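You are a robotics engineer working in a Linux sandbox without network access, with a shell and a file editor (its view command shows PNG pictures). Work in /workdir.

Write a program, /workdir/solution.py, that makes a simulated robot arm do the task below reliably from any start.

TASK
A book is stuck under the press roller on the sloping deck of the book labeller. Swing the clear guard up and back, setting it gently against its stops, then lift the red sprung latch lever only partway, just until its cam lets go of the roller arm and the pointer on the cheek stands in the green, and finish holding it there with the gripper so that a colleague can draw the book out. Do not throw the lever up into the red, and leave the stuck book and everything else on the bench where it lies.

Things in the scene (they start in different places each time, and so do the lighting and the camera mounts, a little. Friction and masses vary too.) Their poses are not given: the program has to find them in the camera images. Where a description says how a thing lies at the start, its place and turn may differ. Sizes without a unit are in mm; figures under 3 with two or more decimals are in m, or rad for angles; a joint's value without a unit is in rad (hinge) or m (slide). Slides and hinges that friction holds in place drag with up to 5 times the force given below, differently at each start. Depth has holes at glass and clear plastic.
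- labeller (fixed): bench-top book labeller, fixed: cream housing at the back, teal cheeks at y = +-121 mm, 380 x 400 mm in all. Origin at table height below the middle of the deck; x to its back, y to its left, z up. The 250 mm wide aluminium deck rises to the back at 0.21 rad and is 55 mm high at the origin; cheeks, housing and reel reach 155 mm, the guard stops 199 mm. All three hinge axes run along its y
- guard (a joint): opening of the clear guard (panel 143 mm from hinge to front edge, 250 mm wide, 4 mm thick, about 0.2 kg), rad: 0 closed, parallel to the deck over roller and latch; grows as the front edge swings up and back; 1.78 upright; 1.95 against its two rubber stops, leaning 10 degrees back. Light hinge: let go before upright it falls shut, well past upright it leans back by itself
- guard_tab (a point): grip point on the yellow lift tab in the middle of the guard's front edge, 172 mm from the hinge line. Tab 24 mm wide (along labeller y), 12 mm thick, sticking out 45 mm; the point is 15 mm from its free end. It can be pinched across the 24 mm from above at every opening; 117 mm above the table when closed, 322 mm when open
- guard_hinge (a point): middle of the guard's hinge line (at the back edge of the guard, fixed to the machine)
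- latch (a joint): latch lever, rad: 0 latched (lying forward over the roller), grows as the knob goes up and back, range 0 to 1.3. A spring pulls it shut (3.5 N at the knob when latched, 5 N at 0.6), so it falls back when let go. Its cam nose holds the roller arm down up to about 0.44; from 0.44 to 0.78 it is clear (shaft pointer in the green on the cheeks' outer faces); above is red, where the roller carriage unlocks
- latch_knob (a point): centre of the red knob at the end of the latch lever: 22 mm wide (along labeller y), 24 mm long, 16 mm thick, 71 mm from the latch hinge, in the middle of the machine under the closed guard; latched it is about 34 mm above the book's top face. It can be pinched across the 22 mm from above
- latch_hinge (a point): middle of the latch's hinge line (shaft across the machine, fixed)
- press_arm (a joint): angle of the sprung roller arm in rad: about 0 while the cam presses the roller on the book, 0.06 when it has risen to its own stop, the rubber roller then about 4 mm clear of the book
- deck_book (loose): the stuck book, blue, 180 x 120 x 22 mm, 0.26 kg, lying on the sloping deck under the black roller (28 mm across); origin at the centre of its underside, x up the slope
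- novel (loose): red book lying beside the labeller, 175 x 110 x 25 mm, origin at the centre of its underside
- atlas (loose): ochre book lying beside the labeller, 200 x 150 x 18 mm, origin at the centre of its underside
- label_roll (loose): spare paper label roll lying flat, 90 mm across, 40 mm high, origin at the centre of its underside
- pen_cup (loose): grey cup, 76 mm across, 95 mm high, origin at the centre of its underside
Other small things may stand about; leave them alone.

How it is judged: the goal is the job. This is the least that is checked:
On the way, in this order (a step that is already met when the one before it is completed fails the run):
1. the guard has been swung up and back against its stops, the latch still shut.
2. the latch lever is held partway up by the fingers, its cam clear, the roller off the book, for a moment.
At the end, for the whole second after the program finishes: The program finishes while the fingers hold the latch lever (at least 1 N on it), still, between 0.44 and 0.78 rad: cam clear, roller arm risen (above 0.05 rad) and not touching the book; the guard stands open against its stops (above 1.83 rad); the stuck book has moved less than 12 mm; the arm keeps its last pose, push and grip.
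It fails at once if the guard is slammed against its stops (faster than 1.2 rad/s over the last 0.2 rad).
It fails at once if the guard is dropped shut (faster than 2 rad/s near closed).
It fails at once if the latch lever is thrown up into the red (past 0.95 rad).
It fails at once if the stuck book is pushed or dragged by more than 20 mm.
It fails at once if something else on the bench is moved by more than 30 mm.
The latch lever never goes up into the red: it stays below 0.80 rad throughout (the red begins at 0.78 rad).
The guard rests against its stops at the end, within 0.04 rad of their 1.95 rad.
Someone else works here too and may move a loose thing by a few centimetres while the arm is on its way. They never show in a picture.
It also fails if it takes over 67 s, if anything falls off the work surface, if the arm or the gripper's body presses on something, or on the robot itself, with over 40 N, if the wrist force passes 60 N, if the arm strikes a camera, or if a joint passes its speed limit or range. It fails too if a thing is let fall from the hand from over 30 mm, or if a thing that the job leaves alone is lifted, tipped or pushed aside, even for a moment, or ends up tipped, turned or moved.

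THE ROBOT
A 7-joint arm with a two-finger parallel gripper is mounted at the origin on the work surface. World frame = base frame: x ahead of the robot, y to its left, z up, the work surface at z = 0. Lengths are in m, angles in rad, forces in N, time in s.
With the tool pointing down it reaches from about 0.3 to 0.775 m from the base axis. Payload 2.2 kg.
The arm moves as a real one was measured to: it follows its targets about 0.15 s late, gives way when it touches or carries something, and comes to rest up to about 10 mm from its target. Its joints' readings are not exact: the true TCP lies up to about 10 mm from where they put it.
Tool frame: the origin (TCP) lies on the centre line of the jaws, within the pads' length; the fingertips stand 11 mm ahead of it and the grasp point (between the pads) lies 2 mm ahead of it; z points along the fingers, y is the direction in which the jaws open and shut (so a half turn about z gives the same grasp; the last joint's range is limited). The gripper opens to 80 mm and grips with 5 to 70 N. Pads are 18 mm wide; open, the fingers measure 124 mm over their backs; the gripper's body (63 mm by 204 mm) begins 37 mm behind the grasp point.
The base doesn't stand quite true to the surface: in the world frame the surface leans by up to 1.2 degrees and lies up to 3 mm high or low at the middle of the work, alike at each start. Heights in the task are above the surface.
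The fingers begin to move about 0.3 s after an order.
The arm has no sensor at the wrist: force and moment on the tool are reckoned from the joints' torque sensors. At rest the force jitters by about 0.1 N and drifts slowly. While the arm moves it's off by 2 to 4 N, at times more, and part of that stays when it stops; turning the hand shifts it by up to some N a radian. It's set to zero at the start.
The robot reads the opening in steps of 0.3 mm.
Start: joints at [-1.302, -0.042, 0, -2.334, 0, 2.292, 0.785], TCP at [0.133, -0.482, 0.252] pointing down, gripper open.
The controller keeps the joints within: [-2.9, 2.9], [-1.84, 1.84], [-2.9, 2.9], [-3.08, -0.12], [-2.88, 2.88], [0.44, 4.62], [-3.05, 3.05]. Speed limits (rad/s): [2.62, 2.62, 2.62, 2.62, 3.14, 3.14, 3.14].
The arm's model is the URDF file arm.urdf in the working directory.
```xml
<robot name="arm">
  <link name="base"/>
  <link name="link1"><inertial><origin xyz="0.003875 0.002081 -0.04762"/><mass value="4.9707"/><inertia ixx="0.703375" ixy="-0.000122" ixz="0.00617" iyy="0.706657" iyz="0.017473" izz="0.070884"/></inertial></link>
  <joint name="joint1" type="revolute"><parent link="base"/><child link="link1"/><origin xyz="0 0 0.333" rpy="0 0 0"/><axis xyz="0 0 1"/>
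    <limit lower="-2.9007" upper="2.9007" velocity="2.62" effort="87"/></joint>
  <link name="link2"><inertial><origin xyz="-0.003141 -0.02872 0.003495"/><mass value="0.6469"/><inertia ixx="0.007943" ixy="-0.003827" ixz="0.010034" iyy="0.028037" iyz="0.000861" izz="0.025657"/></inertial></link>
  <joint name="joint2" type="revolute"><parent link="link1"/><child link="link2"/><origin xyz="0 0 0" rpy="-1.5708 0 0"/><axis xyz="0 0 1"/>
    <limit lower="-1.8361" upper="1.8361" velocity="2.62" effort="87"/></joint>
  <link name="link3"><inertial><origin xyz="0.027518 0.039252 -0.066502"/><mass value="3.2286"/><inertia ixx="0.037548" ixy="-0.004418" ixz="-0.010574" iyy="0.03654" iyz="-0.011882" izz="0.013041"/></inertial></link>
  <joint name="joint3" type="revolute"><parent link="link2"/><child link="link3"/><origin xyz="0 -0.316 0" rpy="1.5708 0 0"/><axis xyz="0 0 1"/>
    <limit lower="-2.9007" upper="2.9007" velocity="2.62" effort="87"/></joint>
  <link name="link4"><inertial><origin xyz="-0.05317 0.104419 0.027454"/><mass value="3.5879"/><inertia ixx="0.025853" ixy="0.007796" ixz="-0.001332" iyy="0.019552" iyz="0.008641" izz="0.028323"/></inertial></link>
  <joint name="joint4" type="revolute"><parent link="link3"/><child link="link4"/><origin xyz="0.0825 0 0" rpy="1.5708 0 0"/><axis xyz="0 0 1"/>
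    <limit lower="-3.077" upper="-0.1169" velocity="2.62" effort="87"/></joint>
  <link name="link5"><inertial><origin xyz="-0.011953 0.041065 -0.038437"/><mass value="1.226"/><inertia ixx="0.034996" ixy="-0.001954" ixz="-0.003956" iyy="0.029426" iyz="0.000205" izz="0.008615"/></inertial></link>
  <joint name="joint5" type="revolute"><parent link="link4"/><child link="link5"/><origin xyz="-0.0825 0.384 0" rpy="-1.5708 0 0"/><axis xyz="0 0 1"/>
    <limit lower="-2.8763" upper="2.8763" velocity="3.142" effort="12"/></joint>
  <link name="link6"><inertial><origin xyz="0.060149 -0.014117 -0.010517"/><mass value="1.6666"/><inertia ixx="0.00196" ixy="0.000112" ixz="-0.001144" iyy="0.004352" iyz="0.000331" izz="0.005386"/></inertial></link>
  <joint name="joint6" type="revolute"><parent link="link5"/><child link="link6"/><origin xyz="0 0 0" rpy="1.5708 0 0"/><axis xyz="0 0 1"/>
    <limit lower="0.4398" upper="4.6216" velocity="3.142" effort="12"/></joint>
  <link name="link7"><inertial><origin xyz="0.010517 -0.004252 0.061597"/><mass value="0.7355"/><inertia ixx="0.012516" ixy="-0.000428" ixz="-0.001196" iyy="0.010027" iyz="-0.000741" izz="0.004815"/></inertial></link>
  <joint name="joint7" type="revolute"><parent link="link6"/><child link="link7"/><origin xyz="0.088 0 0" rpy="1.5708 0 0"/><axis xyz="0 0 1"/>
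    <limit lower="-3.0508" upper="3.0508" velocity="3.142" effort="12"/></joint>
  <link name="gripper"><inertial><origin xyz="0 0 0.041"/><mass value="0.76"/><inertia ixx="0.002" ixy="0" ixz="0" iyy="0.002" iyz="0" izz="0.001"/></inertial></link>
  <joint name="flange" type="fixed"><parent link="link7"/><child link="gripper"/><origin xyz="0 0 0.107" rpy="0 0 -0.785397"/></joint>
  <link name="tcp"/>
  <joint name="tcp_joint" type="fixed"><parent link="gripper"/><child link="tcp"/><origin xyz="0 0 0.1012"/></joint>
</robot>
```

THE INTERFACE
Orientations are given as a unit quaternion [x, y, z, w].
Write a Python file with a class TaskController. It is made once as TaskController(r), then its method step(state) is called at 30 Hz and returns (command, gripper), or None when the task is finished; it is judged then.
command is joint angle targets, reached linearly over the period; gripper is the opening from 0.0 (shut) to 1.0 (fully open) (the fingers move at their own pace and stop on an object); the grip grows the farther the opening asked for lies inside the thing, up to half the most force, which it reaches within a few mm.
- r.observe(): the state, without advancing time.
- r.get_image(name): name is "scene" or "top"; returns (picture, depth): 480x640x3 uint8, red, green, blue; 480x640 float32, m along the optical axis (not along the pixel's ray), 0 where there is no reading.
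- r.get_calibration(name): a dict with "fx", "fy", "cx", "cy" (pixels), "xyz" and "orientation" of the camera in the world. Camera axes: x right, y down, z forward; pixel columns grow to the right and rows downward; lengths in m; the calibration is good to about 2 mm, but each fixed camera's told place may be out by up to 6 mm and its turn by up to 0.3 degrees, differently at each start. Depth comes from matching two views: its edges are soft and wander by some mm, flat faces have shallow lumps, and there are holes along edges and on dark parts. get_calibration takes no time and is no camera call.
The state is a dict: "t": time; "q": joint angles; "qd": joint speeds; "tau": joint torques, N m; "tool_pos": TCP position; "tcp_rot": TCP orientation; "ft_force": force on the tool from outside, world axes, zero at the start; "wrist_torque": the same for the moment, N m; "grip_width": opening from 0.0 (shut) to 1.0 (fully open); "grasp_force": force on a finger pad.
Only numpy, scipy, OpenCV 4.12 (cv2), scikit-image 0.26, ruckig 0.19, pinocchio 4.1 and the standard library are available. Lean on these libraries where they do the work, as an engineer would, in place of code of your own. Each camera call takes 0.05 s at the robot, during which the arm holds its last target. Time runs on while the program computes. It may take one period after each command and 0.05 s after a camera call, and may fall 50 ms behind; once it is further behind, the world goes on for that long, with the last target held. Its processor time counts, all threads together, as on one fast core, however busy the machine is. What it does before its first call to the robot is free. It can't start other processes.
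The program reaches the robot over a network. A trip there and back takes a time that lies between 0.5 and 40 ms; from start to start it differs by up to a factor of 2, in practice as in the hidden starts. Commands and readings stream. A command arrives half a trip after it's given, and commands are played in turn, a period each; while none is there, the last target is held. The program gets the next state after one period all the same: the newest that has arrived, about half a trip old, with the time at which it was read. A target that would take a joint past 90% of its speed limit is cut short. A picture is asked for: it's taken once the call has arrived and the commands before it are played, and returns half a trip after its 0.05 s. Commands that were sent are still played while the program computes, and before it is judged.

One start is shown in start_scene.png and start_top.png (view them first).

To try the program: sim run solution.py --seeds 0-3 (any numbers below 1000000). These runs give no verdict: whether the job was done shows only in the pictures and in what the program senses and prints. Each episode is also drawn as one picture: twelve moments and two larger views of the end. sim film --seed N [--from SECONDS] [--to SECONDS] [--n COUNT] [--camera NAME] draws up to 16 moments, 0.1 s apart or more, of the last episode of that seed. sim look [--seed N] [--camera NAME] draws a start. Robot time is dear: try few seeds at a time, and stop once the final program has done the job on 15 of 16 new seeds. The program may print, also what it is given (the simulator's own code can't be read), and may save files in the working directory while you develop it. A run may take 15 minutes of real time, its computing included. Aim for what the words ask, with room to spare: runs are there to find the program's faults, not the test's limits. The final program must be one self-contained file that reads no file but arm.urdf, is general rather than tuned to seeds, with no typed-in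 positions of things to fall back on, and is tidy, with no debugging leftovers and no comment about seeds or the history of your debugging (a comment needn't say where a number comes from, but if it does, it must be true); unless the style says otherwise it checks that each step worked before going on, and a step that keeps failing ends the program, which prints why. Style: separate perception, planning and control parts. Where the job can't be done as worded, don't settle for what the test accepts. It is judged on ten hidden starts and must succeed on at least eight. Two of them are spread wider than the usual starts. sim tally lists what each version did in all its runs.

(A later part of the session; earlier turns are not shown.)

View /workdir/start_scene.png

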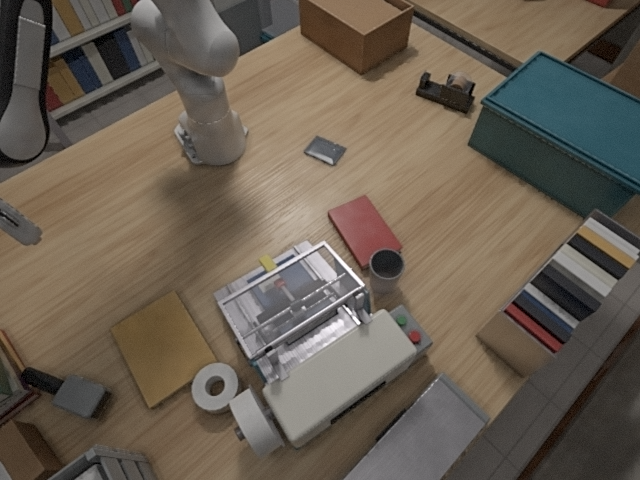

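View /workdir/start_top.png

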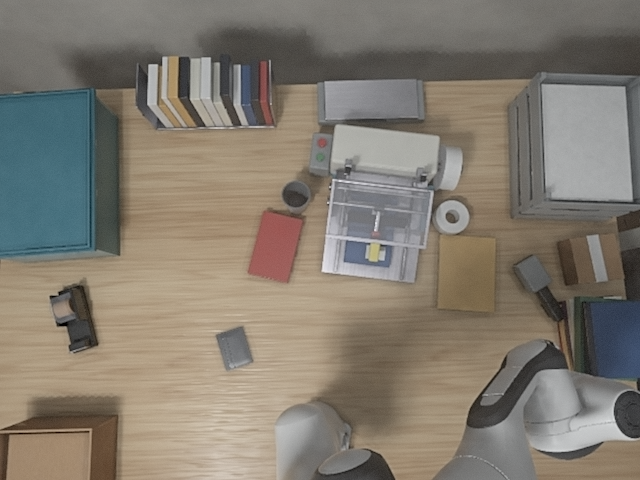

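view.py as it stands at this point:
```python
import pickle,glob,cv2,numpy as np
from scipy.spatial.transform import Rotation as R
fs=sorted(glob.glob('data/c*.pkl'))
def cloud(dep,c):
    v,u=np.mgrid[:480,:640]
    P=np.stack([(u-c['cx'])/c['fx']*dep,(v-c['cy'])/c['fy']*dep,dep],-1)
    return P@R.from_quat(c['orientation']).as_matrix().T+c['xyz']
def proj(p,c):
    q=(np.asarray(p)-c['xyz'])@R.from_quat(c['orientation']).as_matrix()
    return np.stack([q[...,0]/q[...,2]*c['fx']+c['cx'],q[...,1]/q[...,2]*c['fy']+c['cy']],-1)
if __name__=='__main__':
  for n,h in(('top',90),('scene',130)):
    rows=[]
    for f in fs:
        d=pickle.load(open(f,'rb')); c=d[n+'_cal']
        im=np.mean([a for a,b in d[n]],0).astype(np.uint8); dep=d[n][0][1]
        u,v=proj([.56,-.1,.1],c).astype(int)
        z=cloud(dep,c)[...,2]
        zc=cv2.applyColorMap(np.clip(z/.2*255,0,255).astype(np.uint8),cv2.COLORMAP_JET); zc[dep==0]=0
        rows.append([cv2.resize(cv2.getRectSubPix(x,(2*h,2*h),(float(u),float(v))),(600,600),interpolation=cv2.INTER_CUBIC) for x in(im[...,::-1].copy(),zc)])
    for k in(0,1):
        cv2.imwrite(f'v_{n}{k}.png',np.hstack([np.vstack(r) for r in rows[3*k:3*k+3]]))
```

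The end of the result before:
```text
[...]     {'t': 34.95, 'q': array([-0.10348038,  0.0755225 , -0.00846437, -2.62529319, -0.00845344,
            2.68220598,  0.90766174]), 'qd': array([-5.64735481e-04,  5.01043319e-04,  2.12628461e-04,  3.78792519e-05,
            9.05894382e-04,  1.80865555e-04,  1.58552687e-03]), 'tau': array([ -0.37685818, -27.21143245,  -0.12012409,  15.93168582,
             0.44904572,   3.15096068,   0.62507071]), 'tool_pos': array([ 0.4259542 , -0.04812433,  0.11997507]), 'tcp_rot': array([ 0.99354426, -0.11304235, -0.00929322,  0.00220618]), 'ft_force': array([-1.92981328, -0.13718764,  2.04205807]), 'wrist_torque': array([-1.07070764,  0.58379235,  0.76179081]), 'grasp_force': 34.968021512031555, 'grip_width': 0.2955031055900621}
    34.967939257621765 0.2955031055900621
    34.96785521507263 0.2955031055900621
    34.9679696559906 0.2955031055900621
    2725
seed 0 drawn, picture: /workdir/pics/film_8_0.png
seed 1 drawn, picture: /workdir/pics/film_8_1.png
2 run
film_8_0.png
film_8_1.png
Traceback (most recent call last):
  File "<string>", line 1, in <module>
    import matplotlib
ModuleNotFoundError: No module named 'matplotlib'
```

```bash
cd /workdir; cat > plot.py <<'E'
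import numpy as np,cv2
def plot(t,panels,fn,W=1800,H=240):
    out=[]
    cols=[(0,0,255),(0,160,0),(255,0,0),(0,150,200),(200,0,200),(150,150,0),(0,0,0)]
    for name,Y in panels:
        Y=np.asarray(Y).reshape(len(t),-1);im=np.full((H,W,3),255,np.uint8);lo,hi=np.nanmin(Y),np.nanmax(Y)+1e-9
        fx=lambda x:((x-t[0])/(t[-1]-t[0])*(W-60)+55);fy=lambda y:(H-10-(y-lo)/(hi-lo)*(H-20))
        st=10**np.floor(np.log10((hi-lo)/3));st*=1 if (hi-lo)/st<10 else 2 if (hi-lo)/st<20 else 5
        for y in np.arange(np.ceil(lo/st)*st,hi,st):
            cv2.line(im,(55,int(fy(y))),(W,int(fy(y))),(215,)*3);cv2.putText(im,'%.3g'%round(y,6),(0,int(fy(y))+4),0,.4,0)
        for x in np.arange(np.ceil(t[0]),t[-1]):
            cv2.line(im,(int(fx(x)),0),(int(fx(x)),H),(225,)*3);cv2.putText(im,'%d'%x,(int(fx(x)),H-2),0,.35,0)
        for k in range(Y.shape[1]): cv2.polylines(im,[np.c_[fx(t),fy(Y[:,k])].astype(np.int32)],False,cols[k%7],1,cv2.LINE_AA)
        cv2.putText(im,name,(60,14),0,.5,0);im[-1]=0;out.append(im)
    cv2.imwrite(fn,np.vstack(out))
E
python -c "
from plot import *;import pickle
L=np.array(pickle.load(open('data/log2724.pkl','rb')))[75:]
plot(L[:,0],[('cmd',L[:,1:4]*1e3),('meas',L[:,4:7]*1e3),('err',(L[:,4:7]-L[:,1:4])*1e3),('F',L[:,7:10]),('qerr',L[:,17:24]-L[:,10:17]),('g',L[:,24:26]*[80,1])],'pl.png')"
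```

View /workdir/pl.png

View /workdir/pics/film_8_0.png

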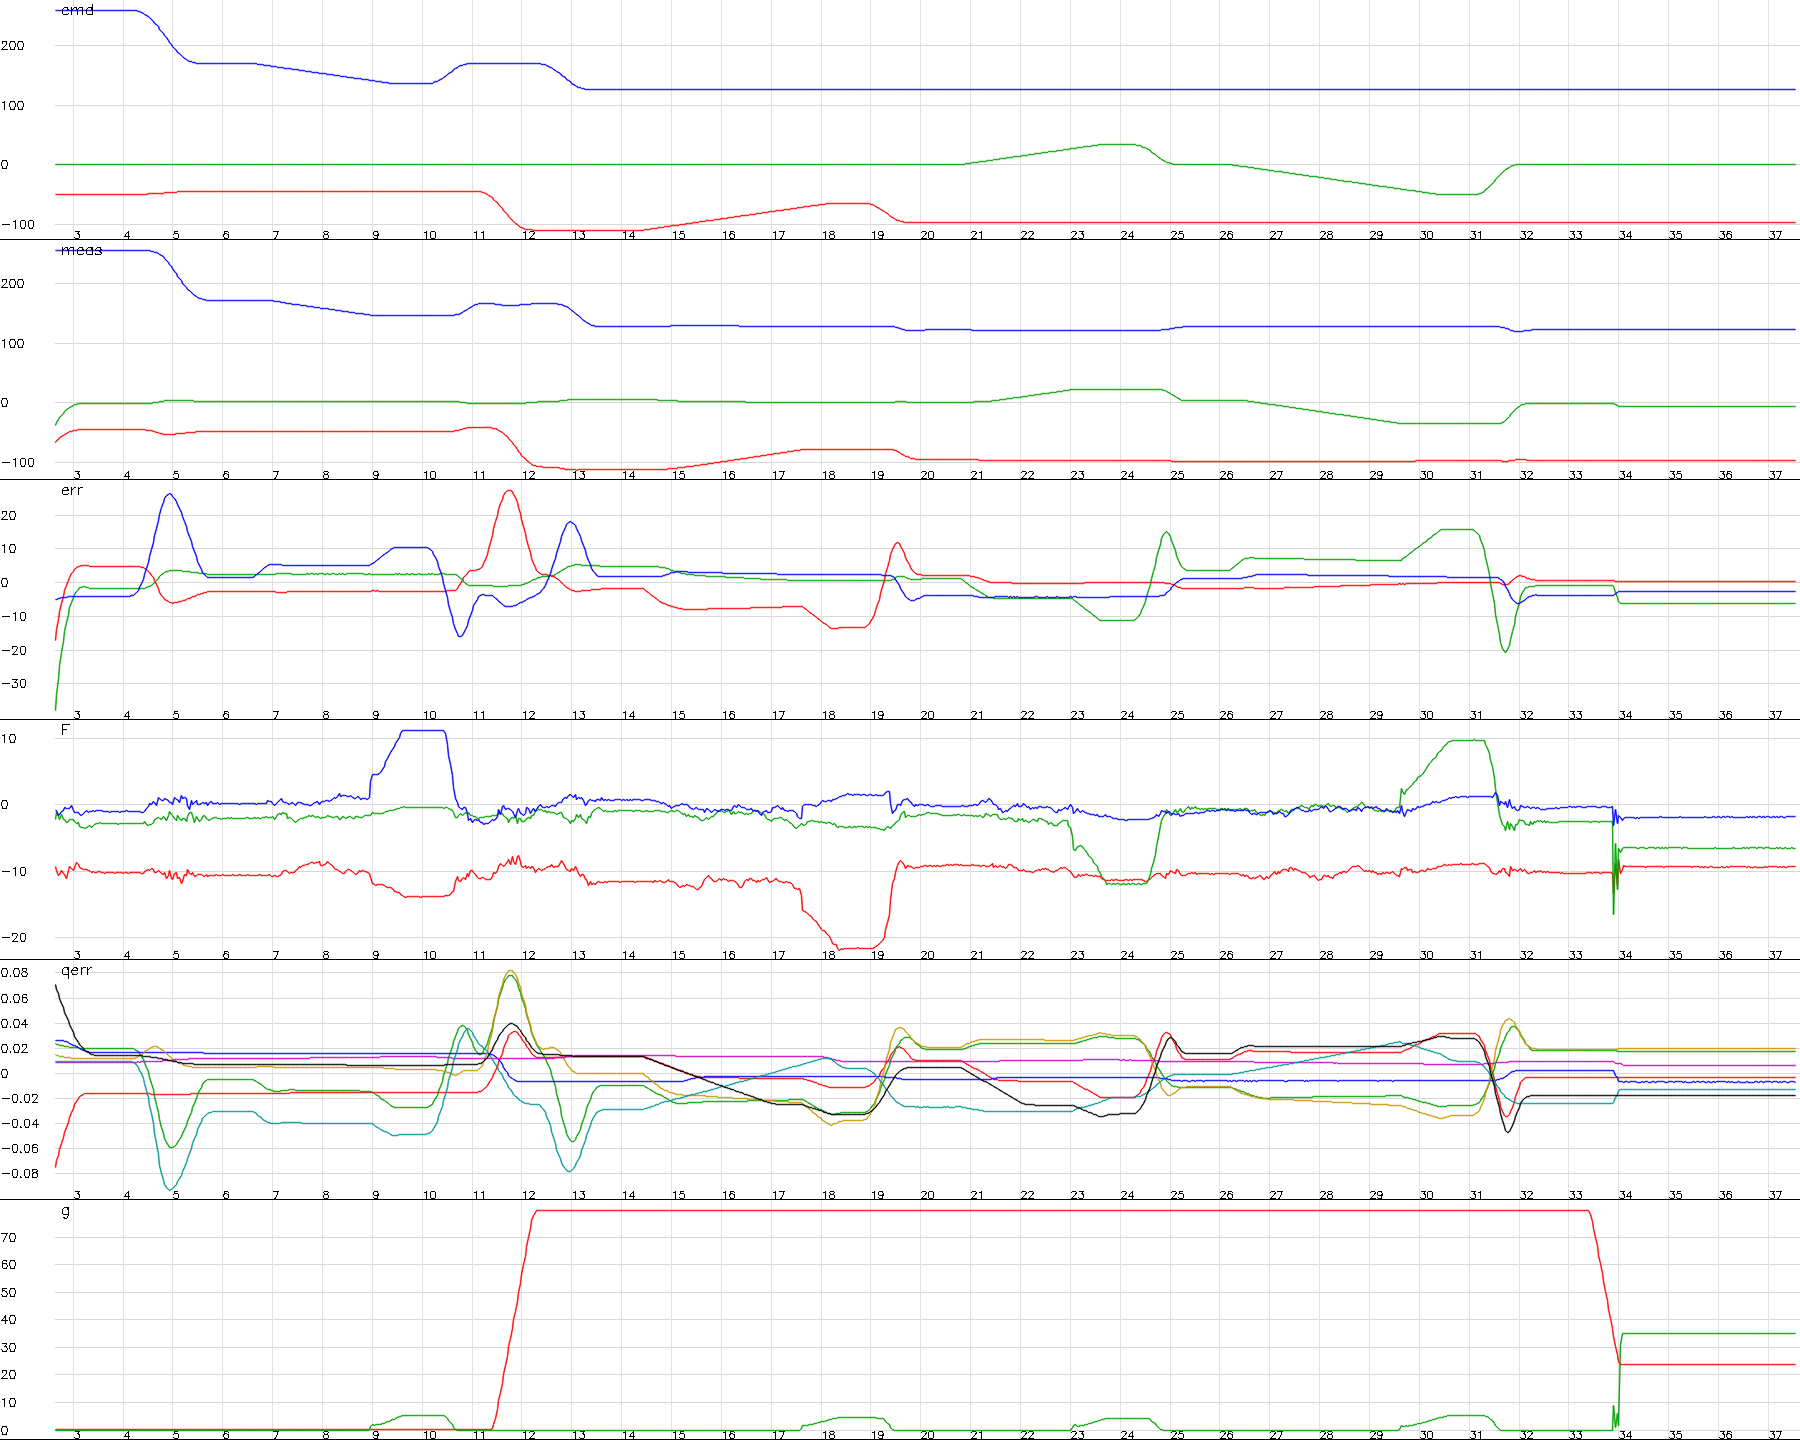

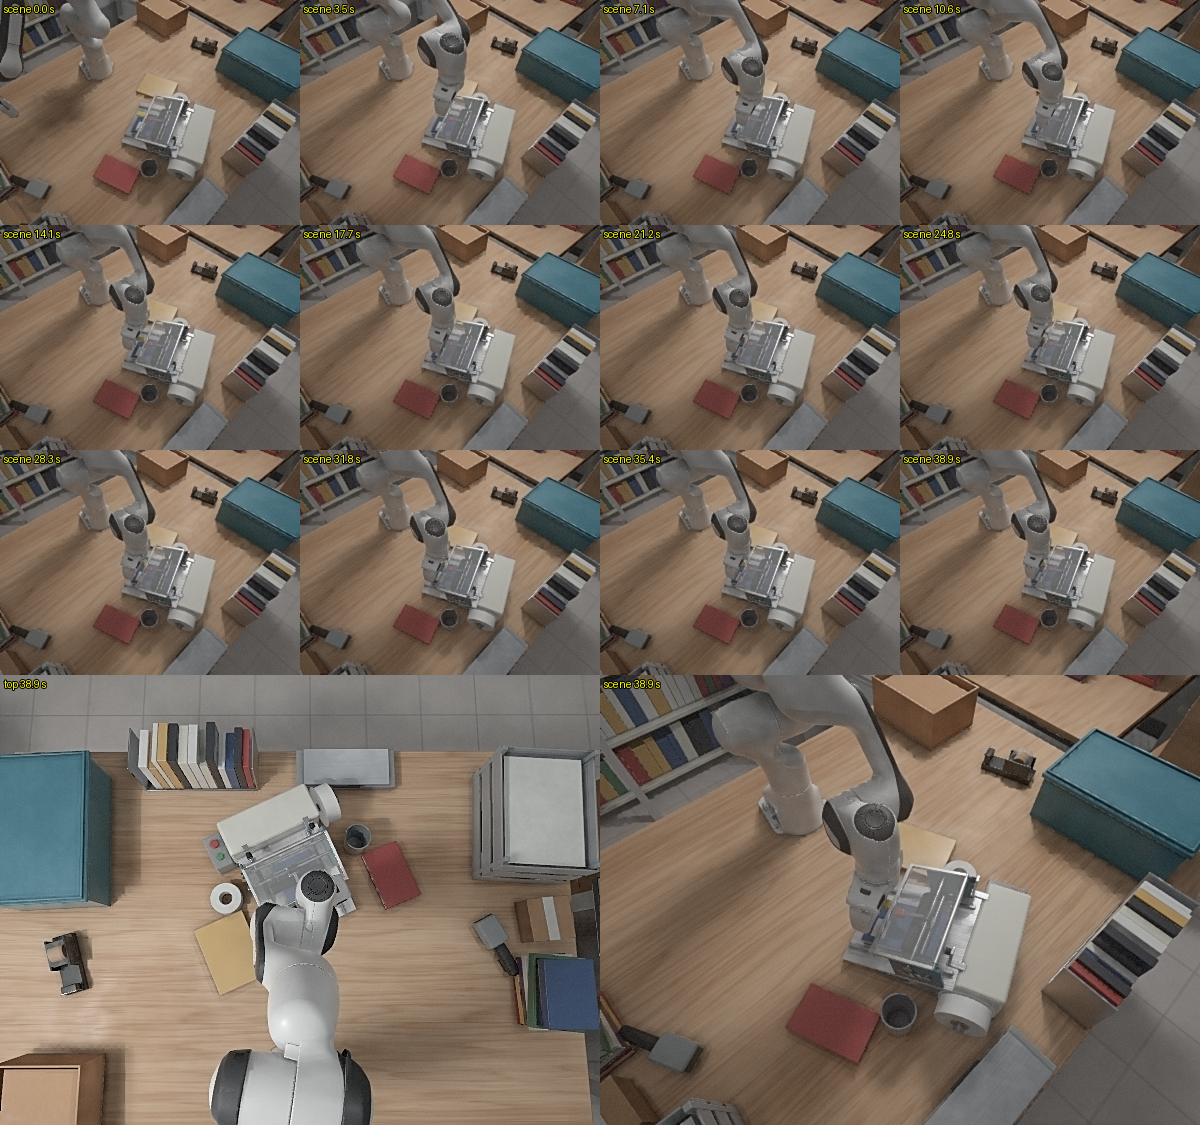

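```bash
cd /workdir; cat > solution.py <<'E'
"""Open the book labeller's guard, then hold its latch lever in the green.

Perception  finds the labeller from the hole that its clear guard leaves in the depth images.
Planning    gives timed paths in the labeller's frame and the joint angles along them.
Control     follows those paths, refines the labeller's place by touch and checks each step.

The hand points down throughout; the tab and the knob pivot between the pads as they swing.
"""
from collections import deque
from dataclasses import dataclass

import cv2
import numpy as np
import pinocchio as pin
import ruckig
from scipy.optimize import least_squares
from scipy.spatial.transform import Rotation
from skimage.measure import find_contours

DT = 1 / 30
X, Y, Z = np.eye(3)


class StepFailed(Exception):
    """A step did not have its intended effect."""


# --------------------------------------------------------------------------------------
# The labeller's geometry. Its frame here has the origin on the table below the middle of
# the closed guard's window, x to the machine's back, y to its left and z up.
# --------------------------------------------------------------------------------------

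@dataclass(frozen=True)
class Frame:
    origin: np.ndarray
    axes: np.ndarray

    def to_world(self, points):
        return points @ self.axes.T + self.origin

    def to_local(self, points):
        return (points - self.origin) @ self.axes


@dataclass(frozen=True)
class Lever:
    """A part that swings up and back about the labeller's y axis, with a handle to pinch."""
    name: str
    hinge: np.ndarray
    radius: float   # from the hinge to the handle's grip point
    droop: float    # how far the shut lever points below the horizontal
    width: float    # of the handle, along y

    def outward(self, angle):
        return np.array([-np.cos(angle - self.droop), 0.0, np.sin(angle - self.droop)])

    def tangent(self, angle):
        return self.outward(angle + np.pi / 2)

    def handle(self, angle):
        return self.hinge + self.radius * self.outward(angle)

    def angle_of(self, point):
        x, _, z = point - self.hinge
        return np.arctan2(z, -x) + self.droop

    def swing(self, point, angle):
        """Where a point that is fixed to the lever goes when the lever turns by angle."""
        return self.hinge + Rotation.from_rotvec(angle * Y).apply(point - self.hinge)


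GUARD = Lever("guard's tab", np.array([0.070, 0.0, 0.1527]), 0.172, 0.21, 0.024)
LATCH = Lever("latch knob", np.array([0.018, 0.0, 0.125]), 0.071, 0.33, 0.022)
GUARD_LENGTH = 0.143
GUARD_STOP = 1.95
LATCH_GREEN = (0.44, 0.78)
WINDOW_CENTRE = np.array([0.0, 0.0, 0.140])     # on the top face of the closed guard
WINDOW_HALF_SIZE = np.array([0.0636, 0.117])    # of the clear part inside the guard's rim

# The gripper's geometry.
FULL_OPENING = 0.080
FINGERTIP_AHEAD = 0.009     # of the grasp point
GRASP_AHEAD = 0.002         # of the TCP
PAD_HALF_WIDTH = 0.009


# --------------------------------------------------------------------------------------
# Perception
# --------------------------------------------------------------------------------------

class View:
    """A few pictures from one camera, averaged."""

    def __init__(self, robot, name, shots=3):
        pictures, depths = zip(*(robot.get_image(name) for _ in range(shots)))
        self.picture = np.mean(pictures, axis=0, dtype=np.float32).astype(np.uint8)
        self.depth = np.sum(depths, axis=0) / np.maximum(np.count_nonzero(depths, axis=0), 1)
        calibration = robot.get_calibration(name)
        self.focal = np.array([calibration["fx"], calibration["fy"]])
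        self.centre = np.array([calibration["cx"], calibration["cy"]])
        self.camera = Frame(np.asarray(calibration["xyz"]),
                            Rotation.from_quat(calibration["orientation"]).as_matrix())

    def rays(self, rows, columns):
        """World directions through pixels, scaled to unit depth."""
        xy = (np.c_[columns, rows] - self.centre) / self.focal
        return np.c_[xy, np.ones(len(xy))] @ self.camera.axes.T

    def points(self, mask):
        """World points of the masked pixels that have a depth."""
        rows, columns = np.nonzero(mask & (self.depth > 0))
        return self.camera.origin + self.rays(rows, columns) * self.depth[rows, columns, None]

    def yellow(self):
        hsv = cv2.cvtColor(self.picture, cv2.COLOR_RGB2HSV)
        return cv2.inRange(hsv, (19, 80, 60), (36, 255, 255)) > 0


def fit_table(view):
    """Coefficients of the table's plane, z = a x + b y + c."""
    grid = np.zeros(view.depth.shape, bool)
    grid[::4, ::4] = True
    points = view.points(grid)
    points = points[np.all(np.abs(points - [0.5, 0.0, 0.0]) < [0.3, 0.5, 0.03], axis=1)]
    design = np.c_[points[:, :2], np.ones(len(points))]
    inliers = np.ones(len(points), bool)
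    for tolerance in (0.010, 0.006, 0.004, 0.003, 0.003):
        plane = np.linalg.lstsq(design[inliers], points[inliers, 2], rcond=None)[0]
        inliers = np.abs(design @ plane - points[:, 2]) < tolerance
    return plane


def frame_on_table(plane, x, y, yaw):
    up = np.array([-plane[0], -plane[1], 1.0])
    back = np.array([np.cos(yaw), np.sin(yaw), plane[0] * np.cos(yaw) + plane[1] * np.sin(yaw)])
    up, back = up / np.linalg.norm(up), back / np.linalg.norm(back)
    return Frame(np.array([x, y, plane @ [x, y, 1.0]]), np.c_[back, np.cross(up, back), up])


def depth_holes(view):
    """Outlines, as rays, of the large patches without depth."""
    holes = cv2.morphologyEx((view.depth == 0).astype(np.uint8), cv2.MORPH_OPEN, np.ones((5, 5)))
    count, labels, stats, _ = cv2.connectedComponentsWithStats(holes)
    for label in range(1, count):
        if stats[label, cv2.CC_STAT_AREA] > 1500:
            outline = max(find_contours(np.pad(labels == label, 1), 0.5), key=len) - 1
            yield view.rays(*outline.T)


def window_fits(view, plane, rays):
    """Fit the closed guard's window to an outline, either way round: (frame, share fitted)."""
    eye = view.camera.origin
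    slope = Rotation.from_rotvec(-GUARD.droop * Y).as_matrix()

    def misfit(pose):
        frame = frame_on_table(plane, *pose)
        window = Frame(frame.to_world(WINDOW_CENTRE), frame.axes @ slope)
        start, directions = window.to_local(eye), rays @ window.axes
        hits = start[:2] - directions[:, :2] * start[2] / directions[:, 2:]
        return np.max(np.abs(hits) - WINDOW_HALF_SIZE, axis=1)

    level = eye[:2] + rays[:, :2] * (WINDOW_CENTRE[2] - eye[2]) / rays[:, 2:]
    centre, sides, degrees = cv2.minAreaRect(level.astype(np.float32))
    if abs(max(sides) / (2 * WINDOW_HALF_SIZE[1]) - 1) > 0.4:
        return
    yaw = np.radians(degrees) + (np.pi / 2 if sides[0] > sides[1] else 0.0)
    for guess in (yaw, yaw - np.pi):
        fit = least_squares(misfit, [*centre, guess], loss="cauchy", f_scale=0.001)
        yield frame_on_table(plane, *fit.x), np.mean(np.abs(fit.fun) < 0.0025)


def tab_points(view, frame, angle):
    """Yellow points, in the labeller's frame, near where the tab is at this guard angle."""
    points = frame.to_local(view.points(view.yellow()))
    return points[np.linalg.norm(points - GUARD.handle(angle), axis=1) < 0.035]


def find_labeller(view):
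    """The labeller's frame as this camera sees it, or None."""
    plane = fit_table(view)
    fits = [(share, frame) for rays in depth_holes(view)
            for frame, share in window_fits(view, plane, rays)
            if share > 0.75 and len(tab_points(view, frame, 0.0)) > 15]
    return max(fits, key=lambda fit: fit[0])[1] if fits else None


class Perception:
    """Keeps one labeller frame per camera, so that later looks share its mounting error."""

    def __init__(self, robot):
        self.robot = robot
        self.seen = {}

    def locate_labeller(self):
        found = {name: find_labeller(View(self.robot, name)) for name in ("top", "scene")}
        self.seen = {name: frame for name, frame in found.items() if frame is not None}
        if not self.seen:
            raise StepFailed("neither camera sees the closed guard with its yellow tab")
        origins = np.array([frame.origin for frame in self.seen.values()])
        if np.linalg.norm(np.ptp(origins, axis=0)) > 0.035:
            raise StepFailed("the cameras disagree on where the labeller stands")
        turn = Rotation.from_matrix([frame.axes for frame in self.seen.values()]).mean()
        return Frame(origins.mean(axis=0), turn.as_matrix())

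    def guard_angle_near(self, angle):
        """The guard's angle if a camera sees its tab near the given angle, else None."""
        points = np.vstack([tab_points(View(self.robot, name, shots=2), frame, angle)
                            for name, frame in self.seen.items()])
        return GUARD.angle_of(np.median(points, axis=0)) if len(points) > 15 else None


# --------------------------------------------------------------------------------------
# Planning
# --------------------------------------------------------------------------------------

HOVER = np.array([-0.045, 0.0, 0.240])      # above the closed guard, in front of the open one
TOUCH_STANDOFF = 0.025                      # more than cameras and arm together are out by
LATCH_GOAL = np.mean(LATCH_GREEN)


class Kinematics:
    """Joint angles that put the grasp point at a place in the labeller's frame."""

    POSTURE = np.array([0.0, 0.2, 0.0, -2.2, 0.0, 2.4, 0.785])
    FREE_JOINTS = [0, 1, 3, 4, 5, 6]    # the third joint stays put, which keeps the elbow up
    LIMIT_MARGIN = 0.03

    def __init__(self):
        self.model = pin.buildModelFromUrdf("arm.urdf")
        self.data = self.model.createData()
        self.tcp = self.model.getFrameId("tcp")

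    def solve(self, frame, point, seed):
        goal = pin.SE3(frame.axes @ np.diag([1.0, -1.0, -1.0]),
                       frame.to_world(point + GRASP_AHEAD * Z))
        q = seed.copy()
        for _ in range(60):
            pin.framesForwardKinematics(self.model, self.data, q)
            error = pin.log6(self.data.oMf[self.tcp].actInv(goal)).vector
            if np.linalg.norm(error) < 1e-6:
                return q
            jacobian = pin.computeFrameJacobian(self.model, self.data, q, self.tcp)
            step = np.linalg.lstsq(jacobian[:, self.FREE_JOINTS], error, rcond=1e-3)[0]
            q[self.FREE_JOINTS] += step / max(1.0, np.abs(step).max() / 0.3)
            q = np.clip(q, self.model.lowerPositionLimit + self.LIMIT_MARGIN,
                        self.model.upperPositionLimit - self.LIMIT_MARGIN)
        raise StepFailed(f"the arm cannot reach {np.round(goal.translation, 3)}")

    def check_reach(self, frame):
        """Raise unless the arm can follow both levers all the way."""
        for lever, end in ((GUARD, GUARD_STOP), (LATCH, LATCH_GOAL)):
            for angle in np.linspace(0.0, end, 5):
                self.solve(frame, lever.handle(angle), self.POSTURE)


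def timed_path(start, end, speed, acceleration):
    """Smooth rest-to-rest motion along a straight line, one sample per period."""
    start, end = np.asarray(start), np.asarray(end)
    length = max(float(np.linalg.norm(end - start)), 1e-6)
    request = ruckig.InputParameter(1)
    request.current_position, request.target_position = [0.0], [length]
    request.max_velocity, request.max_acceleration = [speed], [acceleration]
    request.max_jerk = [6 * acceleration]
    profile = ruckig.Trajectory(1)
    ruckig.Ruckig(1).calculate(request, profile)
    for t in np.arange(DT, profile.duration + DT, DT):
        yield start + (end - start) * profile.at_time(min(t, profile.duration))[0][0] / length


def panel_touch_height(x):
    """Height of the grasp point when the fingertips rest on the closed guard at x."""
    return WINDOW_CENTRE[2] + (x + PAD_HALF_WIDTH) * np.tan(GUARD.droop) + FINGERTIP_AHEAD


def edge_touch_point():
    """The grasp point when the pads' sides rest against the closed guard's front edge."""
    return GUARD.hinge + GUARD_LENGTH * GUARD.outward(0.0) - PAD_HALF_WIDTH * X


# --------------------------------------------------------------------------------------
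# Control. Motions are generators that set the arm's targets and yield once per period.
# --------------------------------------------------------------------------------------

class Arm:
    """Moves the grasp point in the labeller's frame."""

    LAG_PERIODS = 6         # between a target and the reading that answers it
    TRIM_GAIN = 2.5         # 1/s, integral action against the joints' friction
    TRIM_LIMIT = 0.012
    TOUCH_SPEED = 0.015
    TOUCH_FORCE = 1.0       # on a pad
    BUMP_FORCE = 15.0       # change of the force on the tool
    OVERLOAD_FORCE = 30.0

    def __init__(self, kinematics, state):
        self.kinematics = kinematics
        self.state = state
        self.joints = np.array(state["q"])
        self.opening = FULL_OPENING
        self.frame = None
        self.goal = None
        self.trim = np.zeros(3)
        self.recent_goals = deque(maxlen=self.LAG_PERIODS)

    @property
    def position(self):
        ahead = Rotation.from_quat(self.state["tcp_rot"]).apply(GRASP_AHEAD * Z)
        return self.frame.to_local(self.state["tool_pos"] + ahead)

    @property
    def force(self):
        return self.state["ft_force"] @ self.frame.axes

    @property
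    def pad_force(self):
        return self.state["grasp_force"]

    def holds(self, lever):
        width = self.state["grip_width"] * FULL_OPENING
        return abs(width - lever.width) < 0.004 and self.pad_force > 5.0

    def wait(self, seconds):
        for _ in range(round(seconds / DT)):
            yield

    def aim(self, goal):
        """Send the arm towards goal and let it give way to whatever it meets."""
        self.goal = np.array(goal)
        self.recent_goals.append(self.goal)
        self.joints = self.kinematics.solve(self.frame, self.goal + self.trim, self.joints)

    def track(self, goal):
        """Like aim, but work off the position error: for free space."""
        error = self.recent_goals[0] - self.position
        self.trim = np.clip(self.trim + self.TRIM_GAIN * DT * error,
                            -self.TRIM_LIMIT, self.TRIM_LIMIT)
        self.aim(goal)

    def relax(self):
        """Stop pushing: make the present position the goal."""
        self.trim = np.zeros(3)
        self.recent_goals.clear()
        self.aim(self.position)

    def shift_frame(self, shift):
        """Correct the labeller's place without moving the arm."""
        self.frame = Frame(self.frame.to_world(shift), self.frame.axes)
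        self.goal = self.goal - shift
        self.recent_goals = deque((goal - shift for goal in self.recent_goals), self.LAG_PERIODS)

    def travel(self, frame, goal):
        """Go to a point in a newly found frame by a straight line in joint space."""
        end = self.kinematics.solve(frame, goal, self.kinematics.POSTURE)
        for self.joints in timed_path(self.joints, end, speed=1.0, acceleration=1.5):
            if np.linalg.norm(self.state["ft_force"]) > self.OVERLOAD_FORCE:
                raise StepFailed("the arm met something on its way to the labeller")
            yield
        yield from self.wait(0.3)
        self.frame = frame
        self.relax()

    def move(self, goal, speed=0.12, guarded=True):
        """Go straight to goal through free space."""
        free_force = self.force
        for point in timed_path(self.goal, goal, speed, acceleration=0.4):
            if guarded and np.linalg.norm(self.force - free_force) > self.BUMP_FORCE:
                self.relax()
                raise StepFailed("the hand met something unexpected")
            self.track(point)
            yield

    def settle(self, tolerance=0.001, timeout=1.5):
        """Wait for the grasp point to arrive at its goal."""
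        for period in range(round(timeout / DT)):
            if period > self.LAG_PERIODS and np.abs(self.position - self.goal).max() < tolerance:
                return
            self.track(self.goal)
            yield
        if np.linalg.norm(self.position - self.goal) > 0.005:
            self.relax()
            raise StepFailed("the hand did not arrive at its goal")

    def touch(self, direction):
        """Creep along direction until the fingers touch; return the position there."""
        free_force = self.force
        for _ in range(round(2.2 * TOUCH_STANDOFF / (self.TOUCH_SPEED * DT))):
            if self.pad_force > self.TOUCH_FORCE or (free_force - self.force) @ direction > 6.0:
                contact = self.position
                self.relax()
                return contact
            self.track(self.goal + self.TOUCH_SPEED * DT * direction)
            yield
        raise StepFailed("the fingers did not find the guard where the cameras saw it")

    def pinch(self, lever):
        """Close gently on a lever's handle, giving way sideways until centred on it."""
        while self.opening > lever.width - 0.006:
            self.opening -= 0.04 * DT
            if self.pad_force > self.TOUCH_FORCE:
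                self.aim(self.goal + Y * (self.position - self.goal)[1] / self.LAG_PERIODS)
            yield
        yield from self.wait(0.6)
        self.relax()
        if not self.holds(lever):
            raise StepFailed(f"the fingers did not close on the {lever.name}")
        self.shift_frame(self.position[1] * Y)

    def release(self, opening):
        self.opening = opening
        yield from self.wait(0.8)
        self.relax()


class Swing:
    """Turns a shut lever that the fingers have just pinched."""

    def __init__(self, arm, lever):
        self.arm, self.lever = arm, lever
        self.start = arm.position
        self.free_force = arm.force
        self.target = 0.0

    @property
    def angle(self):
        return self.lever.angle_of(self.arm.position) - self.lever.angle_of(self.start)

    def aim(self, target):
        if not self.arm.holds(self.lever):
            raise StepFailed(f"the {self.lever.name} slipped from the fingers")
        if np.linalg.norm(self.arm.force - self.free_force) > Arm.OVERLOAD_FORCE:
            self.arm.relax()
            raise StepFailed(f"the {self.lever.name} does not follow the hand")
        self.target = float(target)
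        self.arm.aim(self.lever.swing(self.start, self.target))

    def turn_to(self, target, speed):
        for angle in timed_path(self.target, target, speed, acceleration=0.6):
            self.aim(angle)
            yield


class Job:
    """The steps of the task, each checked before the next begins."""

    ATTEMPTS = 3

    def __init__(self, perception, arm):
        self.perception, self.arm = perception, arm

    def run(self):
        yield from self.retry(self.approach, lambda: self.arm.wait(0.3))
        yield from self.retry(self.take_tab, self.back_off)
        yield from self.open_guard()
        yield from self.leave_guard()
        yield from self.retry(self.take_knob, self.back_off)
        yield from self.lift_latch()

    def retry(self, step, recover):
        for attempts_left in reversed(range(self.ATTEMPTS)):
            try:
                return (yield from step())
            except StepFailed as failure:
                if not attempts_left:
                    raise
                print(f"Trying again: {failure}.")
                yield from recover()

    def back_off(self):
        yield from self.arm.release(FULL_OPENING)
        yield from self.arm.move([*self.arm.goal[:2], HOVER[2]], guarded=False)

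    def approach(self):
        frame = self.perception.locate_labeller()
        self.arm.kinematics.check_reach(frame)
        yield from self.arm.travel(frame, HOVER)

    def take_tab(self):
        """Touch the guard's top and front edge to cancel camera and arm errors, then pinch."""
        arm = self.arm
        above_panel = np.array([HOVER[0], 0.0, panel_touch_height(HOVER[0]) + TOUCH_STANDOFF])
        arm.opening = 0.010
        yield from arm.move(above_panel)
        yield from arm.settle(tolerance=0.003)
        on_panel = yield from arm.touch(-Z)
        arm.shift_frame((on_panel[2] - panel_touch_height(on_panel[0])) * Z)

        edge = edge_touch_point()
        before_edge = edge - TOUCH_STANDOFF * X
        arm.opening = FULL_OPENING
        yield from arm.move(above_panel - 0.008 * Z, guarded=False)
        yield from arm.move([*before_edge[:2], arm.goal[2]])
        yield from arm.move(before_edge, speed=0.06)
        yield from arm.settle(tolerance=0.002)
        on_edge = yield from arm.touch(X)
        # The panel slopes, so the height that was felt on it depends on the error in x.
        arm.shift_frame((on_edge[0] - edge[0]) * (X + np.tan(GUARD.droop) * Z))

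        yield from arm.move(GUARD.handle(0.0), guarded=False)
        yield from arm.settle()
        yield from arm.pinch(GUARD)

    def open_guard(self):
        """Swing the guard just past upright, then creep on until its stops push back."""
        arm, swing = self.arm, Swing(self.arm, GUARD)
        yield from swing.turn_to(GUARD_STOP - 0.13, speed=0.4)
        yield from arm.wait(0.3)
        free_force = arm.force
        while swing.target < GUARD_STOP + 0.16:
            swing.aim(swing.target + 0.08 * DT)
            yield
            if (free_force - arm.force) @ GUARD.tangent(GUARD_STOP) > 5.0:
                break
        else:
            raise StepFailed("the guard's stops were not felt")
        if abs(swing.angle - GUARD_STOP) > 0.08:
            raise StepFailed(f"the guard was blocked at {swing.angle:.2f} rad")
        arm.relax()
        yield from arm.wait(0.3)

    def leave_guard(self):
        """Let go, draw the hand forward off the tab and see that the guard stays open."""
        arm = self.arm
        yield from arm.release(FULL_OPENING)
        yield from arm.move([HOVER[0], 0.0, arm.goal[2]])
        yield from arm.move(HOVER)
        yield from self.retry(self.see_guard_open, lambda: arm.wait(0.3))

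    def see_guard_open(self):
        yield from self.arm.wait(0.3)
        angle = self.perception.guard_angle_near(GUARD_STOP)
        if angle is None or abs(angle - GUARD_STOP) > 0.1:
            raise StepFailed("the guard is not seen standing against its stops")

    def take_knob(self):
        arm, knob = self.arm, LATCH.handle(0.0)
        arm.opening = 0.050
        yield from arm.move(knob + 0.035 * Z)
        yield from arm.settle(tolerance=0.002)
        yield from arm.move(knob, speed=0.04)
        yield from arm.settle()
        yield from arm.pinch(LATCH)

    def lift_latch(self):
        """Lift to the middle of the green, from below as the arm gives way to the spring."""
        arm, swing = self.arm, Swing(self.arm, LATCH)
        yield from swing.turn_to(LATCH_GOAL, speed=0.25)
        yield from arm.wait(0.3)
        while swing.angle < LATCH_GOAL - 0.015 and swing.target < LATCH_GOAL + 0.35:
            swing.aim(swing.target + 0.08 * DT)
            yield
        yield from arm.wait(1.0)
        if not arm.holds(LATCH) or abs(swing.angle - LATCH_GOAL) > 0.1:
            raise StepFailed(f"the latch is not held in the green ({swing.angle:.2f} rad)")
        print(f"Guard open; holding the latch at {swing.angle:.2f} rad.")


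class TaskController:
    def __init__(self, r):
        kinematics = Kinematics()
        self.arm = Arm(kinematics, r.observe())
        self.job = Job(Perception(r), self.arm).run()

    def step(self, state):
        self.arm.state = state
        try:
            next(self.job)
        except StopIteration:
            return None
        except StepFailed as failure:
            print(f"Stopped: {failure}.")
            return None
        return self.arm.joints, self.arm.opening / FULL_OPENING
E
cat > devtail.py <<'E'

# ---- development logging ----
import pickle, os
_TC=TaskController
_sf=Arm.shift_frame
def sf(self,s):
    print('t %.1f shift'%self.state['t'],(s*1e3).round(1),'pos',(self.position*1e3).round(1)); _sf(self,s)
Arm.shift_frame=sf
_ga=Perception.guard_angle_near
def ga(self,a):
    v=_ga(self,a);print('guard seen',v);SN.append(('open',{n:View(self.robot,n) for n in self.seen}));return v
Perception.guard_angle_near=ga
_og=Job.open_guard
def og(self):
    yield from _og(self);p=self.arm.position;print('t %.1f stop angle %.3f radius %.1f y %.1f'%(self.arm.state['t'],GUARD.angle_of(p),np.linalg.norm((p-GUARD.hinge)[[0,2]])*1e3,p[1]*1e3))
Job.open_guard=og
_ll=Job.lift_latch
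def ll(self):
    SN.append(('knob',{n:View(self.perception.robot,n) for n in ('scene',)}))
    yield from _ll(self);p=self.arm.position;print('latch radius %.1f'%(np.linalg.norm((p-LATCH.hinge)[[0,2]])*1e3),self.arm.pad_force)
Job.lift_latch=ll
_ij=Job.__init__
def ij(self,p,a): _ij(self,p,a);JB.append(self)
Job.__init__=ij
SN=[];JB=[]
class TaskController(_TC):
    def __init__(s,r): super().__init__(r);s.r=r;s.log=[]
    def step(s,st):
        o=super().step(st);a=s.arm
        if a.frame is not None: s.log.append(np.r_[st['t'],a.goal,a.position,a.force,a.trim,st['grip_width']*80,st['grasp_force']])
        if o is None:
            SN.append(('end',{n:View(s.r,n,5) for n in ('scene',)}))
            seen={n:(f.origin,f.axes) for n,f in JB[0].perception.seen.items()}
            sn={k:{n:(v.picture,v.depth,s.r.get_calibration(n)) for n,v in d.items()} for k,d in SN}
            pickle.dump((np.array(s.log),seen,sn),open('data/r%d.pkl'%os.getpid(),'wb'))
            print('log',os.getpid(),{n:(f[0].round(3),round(np.arctan2(f[1][1,0],f[1][0,0]),3)) for n,f in seen.items()})
        return o
E
cat > off.py <<'E'
import solution as S,pickle,glob,time,numpy as np
class Rb:
    def __init__(s,d): s.d=d;s.i=0
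    def get_image(s,n): s.i+=1;return s.d[n][s.i%3]
    def get_calibration(s,n): return s.d[n+'_cal']
for f in sorted(glob.glob('data/c*.pkl')):
    r=Rb(pickle.load(open(f,'rb')));P=S.Perception(r);t=time.time();fr=P.locate_labeller();t=time.time()-t;S.Kinematics().check_reach(fr)
    print(f,round(t,2),fr.origin.round(3),{n:len(S.tab_points(S.View(r,n),x,0)) for n,x in P.seen.items()})
    for n,x in P.seen.items():
        v=S.View(r,n);p=x.to_world(S.GUARD.handle(0)+[.005,0,.005]);q=v.camera.to_local(p);u=(q[:2]/q[2]*v.focal+v.centre).round().astype(int)
        print('   ',S.cv2.cvtColor(v.picture,S.cv2.COLOR_RGB2HSV)[u[1],u[0]],[round(s,2) for rays in S.depth_holes(v) for _,s in S.window_fits(v,S.fit_table(v),rays)])
E
python off.py && cat solution.py devtail.py > dev.py && sim run dev.py --seeds 0-1
```

```text
data/c0_930.pkl 0.1 [ 0.54  -0.056  0.002] {'top': 95, 'scene': 151}
    [ 22 102 168] [np.float64(1.0), np.float64(0.44)]
    [ 22 129 166] [np.float64(0.36), np.float64(0.28), np.float64(0.99), np.float64(0.42)]
data/c1_933.pkl 0.05 [ 0.518 -0.063 -0.002] {'top': 55, 'scene': 86}
    [ 28  90 196] [np.float64(0.61), np.float64(1.0)]
    [ 26  89 186] [np.float64(0.52), np.float64(0.99)]
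data/c2_931.pkl 0.05 [0.534 0.107 0.001] {'top': 91, 'scene': 153}
    [ 24 104 159] [np.float64(0.99), np.float64(0.59)]
    [ 23 122 167] [np.float64(0.99), np.float64(0.37)]
data/c3_928.pkl 0.09 [ 0.535 -0.025  0.001] {'top': 74, 'scene': 137}
    [ 27  96 184] [np.float64(1.0), np.float64(0.58)]
    [ 26 108 163] [np.float64(0.39), np.float64(0.38), np.float64(1.0), np.float64(0.39)]
data/c4_2051.pkl 0.07 [ 0.52   0.145 -0.   ] {'top': 92, 'scene': 125}
    [ 24 103 163] [np.float64(0.99), np.float64(0.58)]
    [ 22 118 171] [np.float64(0.29), np.float64(0.32), np.float64(0.99), np.float64(0.36)]
data/c5_2049.pkl 0.05 [ 0.59   0.005 -0.001] {'top': 90, 'scene': 149}
    [ 23 106 137] [np.float64(0.57), np.float64(1.0)]
    [ 22 122 117] [np.float64(0.47), np.float64(0.99)]
seed 0: ran (42.22 s, 0.07 s of it while the program computed)
  peaks (forces smoothed over 0.04 s; joint_speed as a share of its limit): {'wrist_N': 12.37, 'joint_speed': 0.36}
  printed:
    t 5.8 shift [0.  0.  4.2] pos [-45.3   0.2 145.5]
    t 11.5 shift [0.1 0.  0. ] pos [-78.8  -0.2 122.4]
    t 14.7 shift [-0.  -6.2 -0. ] pos [-98.7  -6.2 118.7]
    t 23.2 stop angle 1.957 radius 174.2 y 0.5
    guard seen 1.9293270786934338
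    t 32.4 shift [-0.  -0.2 -0. ] pos [-48.4  -0.2 101.9]
    Guard open; holding the latch at 0.61 rad.
    latch radius 71.1 34.839316606521606
    log 4245 {'top': (array([ 0.539, -0.024, -0.004]), np.float64(0.44)), 'scene': (array([ 0.531, -0.025,  0.006]), np.float64(0.442))}
seed 1: ran (42.72 s)
  peaks (forces smoothed over 0.04 s; joint_speed as a share of its limit): {'wrist_N': 12.27, 'joint_speed': 0.38}
  printed:
    t 5.6 shift [0.  0.  4.9] pos [-45.1   0.  146.2]
    t 11.7 shift [7.  0.  1.5] pos [-71.8   0.4 122.7]
    t 14.9 shift [-0.  -6.5 -0. ] pos [-98.3  -6.5 117.5]
    t 23.6 stop angle 1.964 radius 175.7 y -2.2
    guard seen 1.942665216574139
    t 32.7 shift [-0.  -0.7 -0. ] pos [-48.4  -0.7 102.1]
    Guard open; holding the latch at 0.61 rad.
    latch radius 70.9 34.98441517353058
    log 4246 {'top': (array([ 0.515, -0.059,  0.   ]), np.float64(-0.225)), 'scene': (array([ 0.521, -0.067, -0.004]), np.float64(-0.225))}
seed 0 drawn, picture: /workdir/pics/film_10_0.png
seed 1 drawn, picture: /workdir/pics/film_10_1.png
2 run
```

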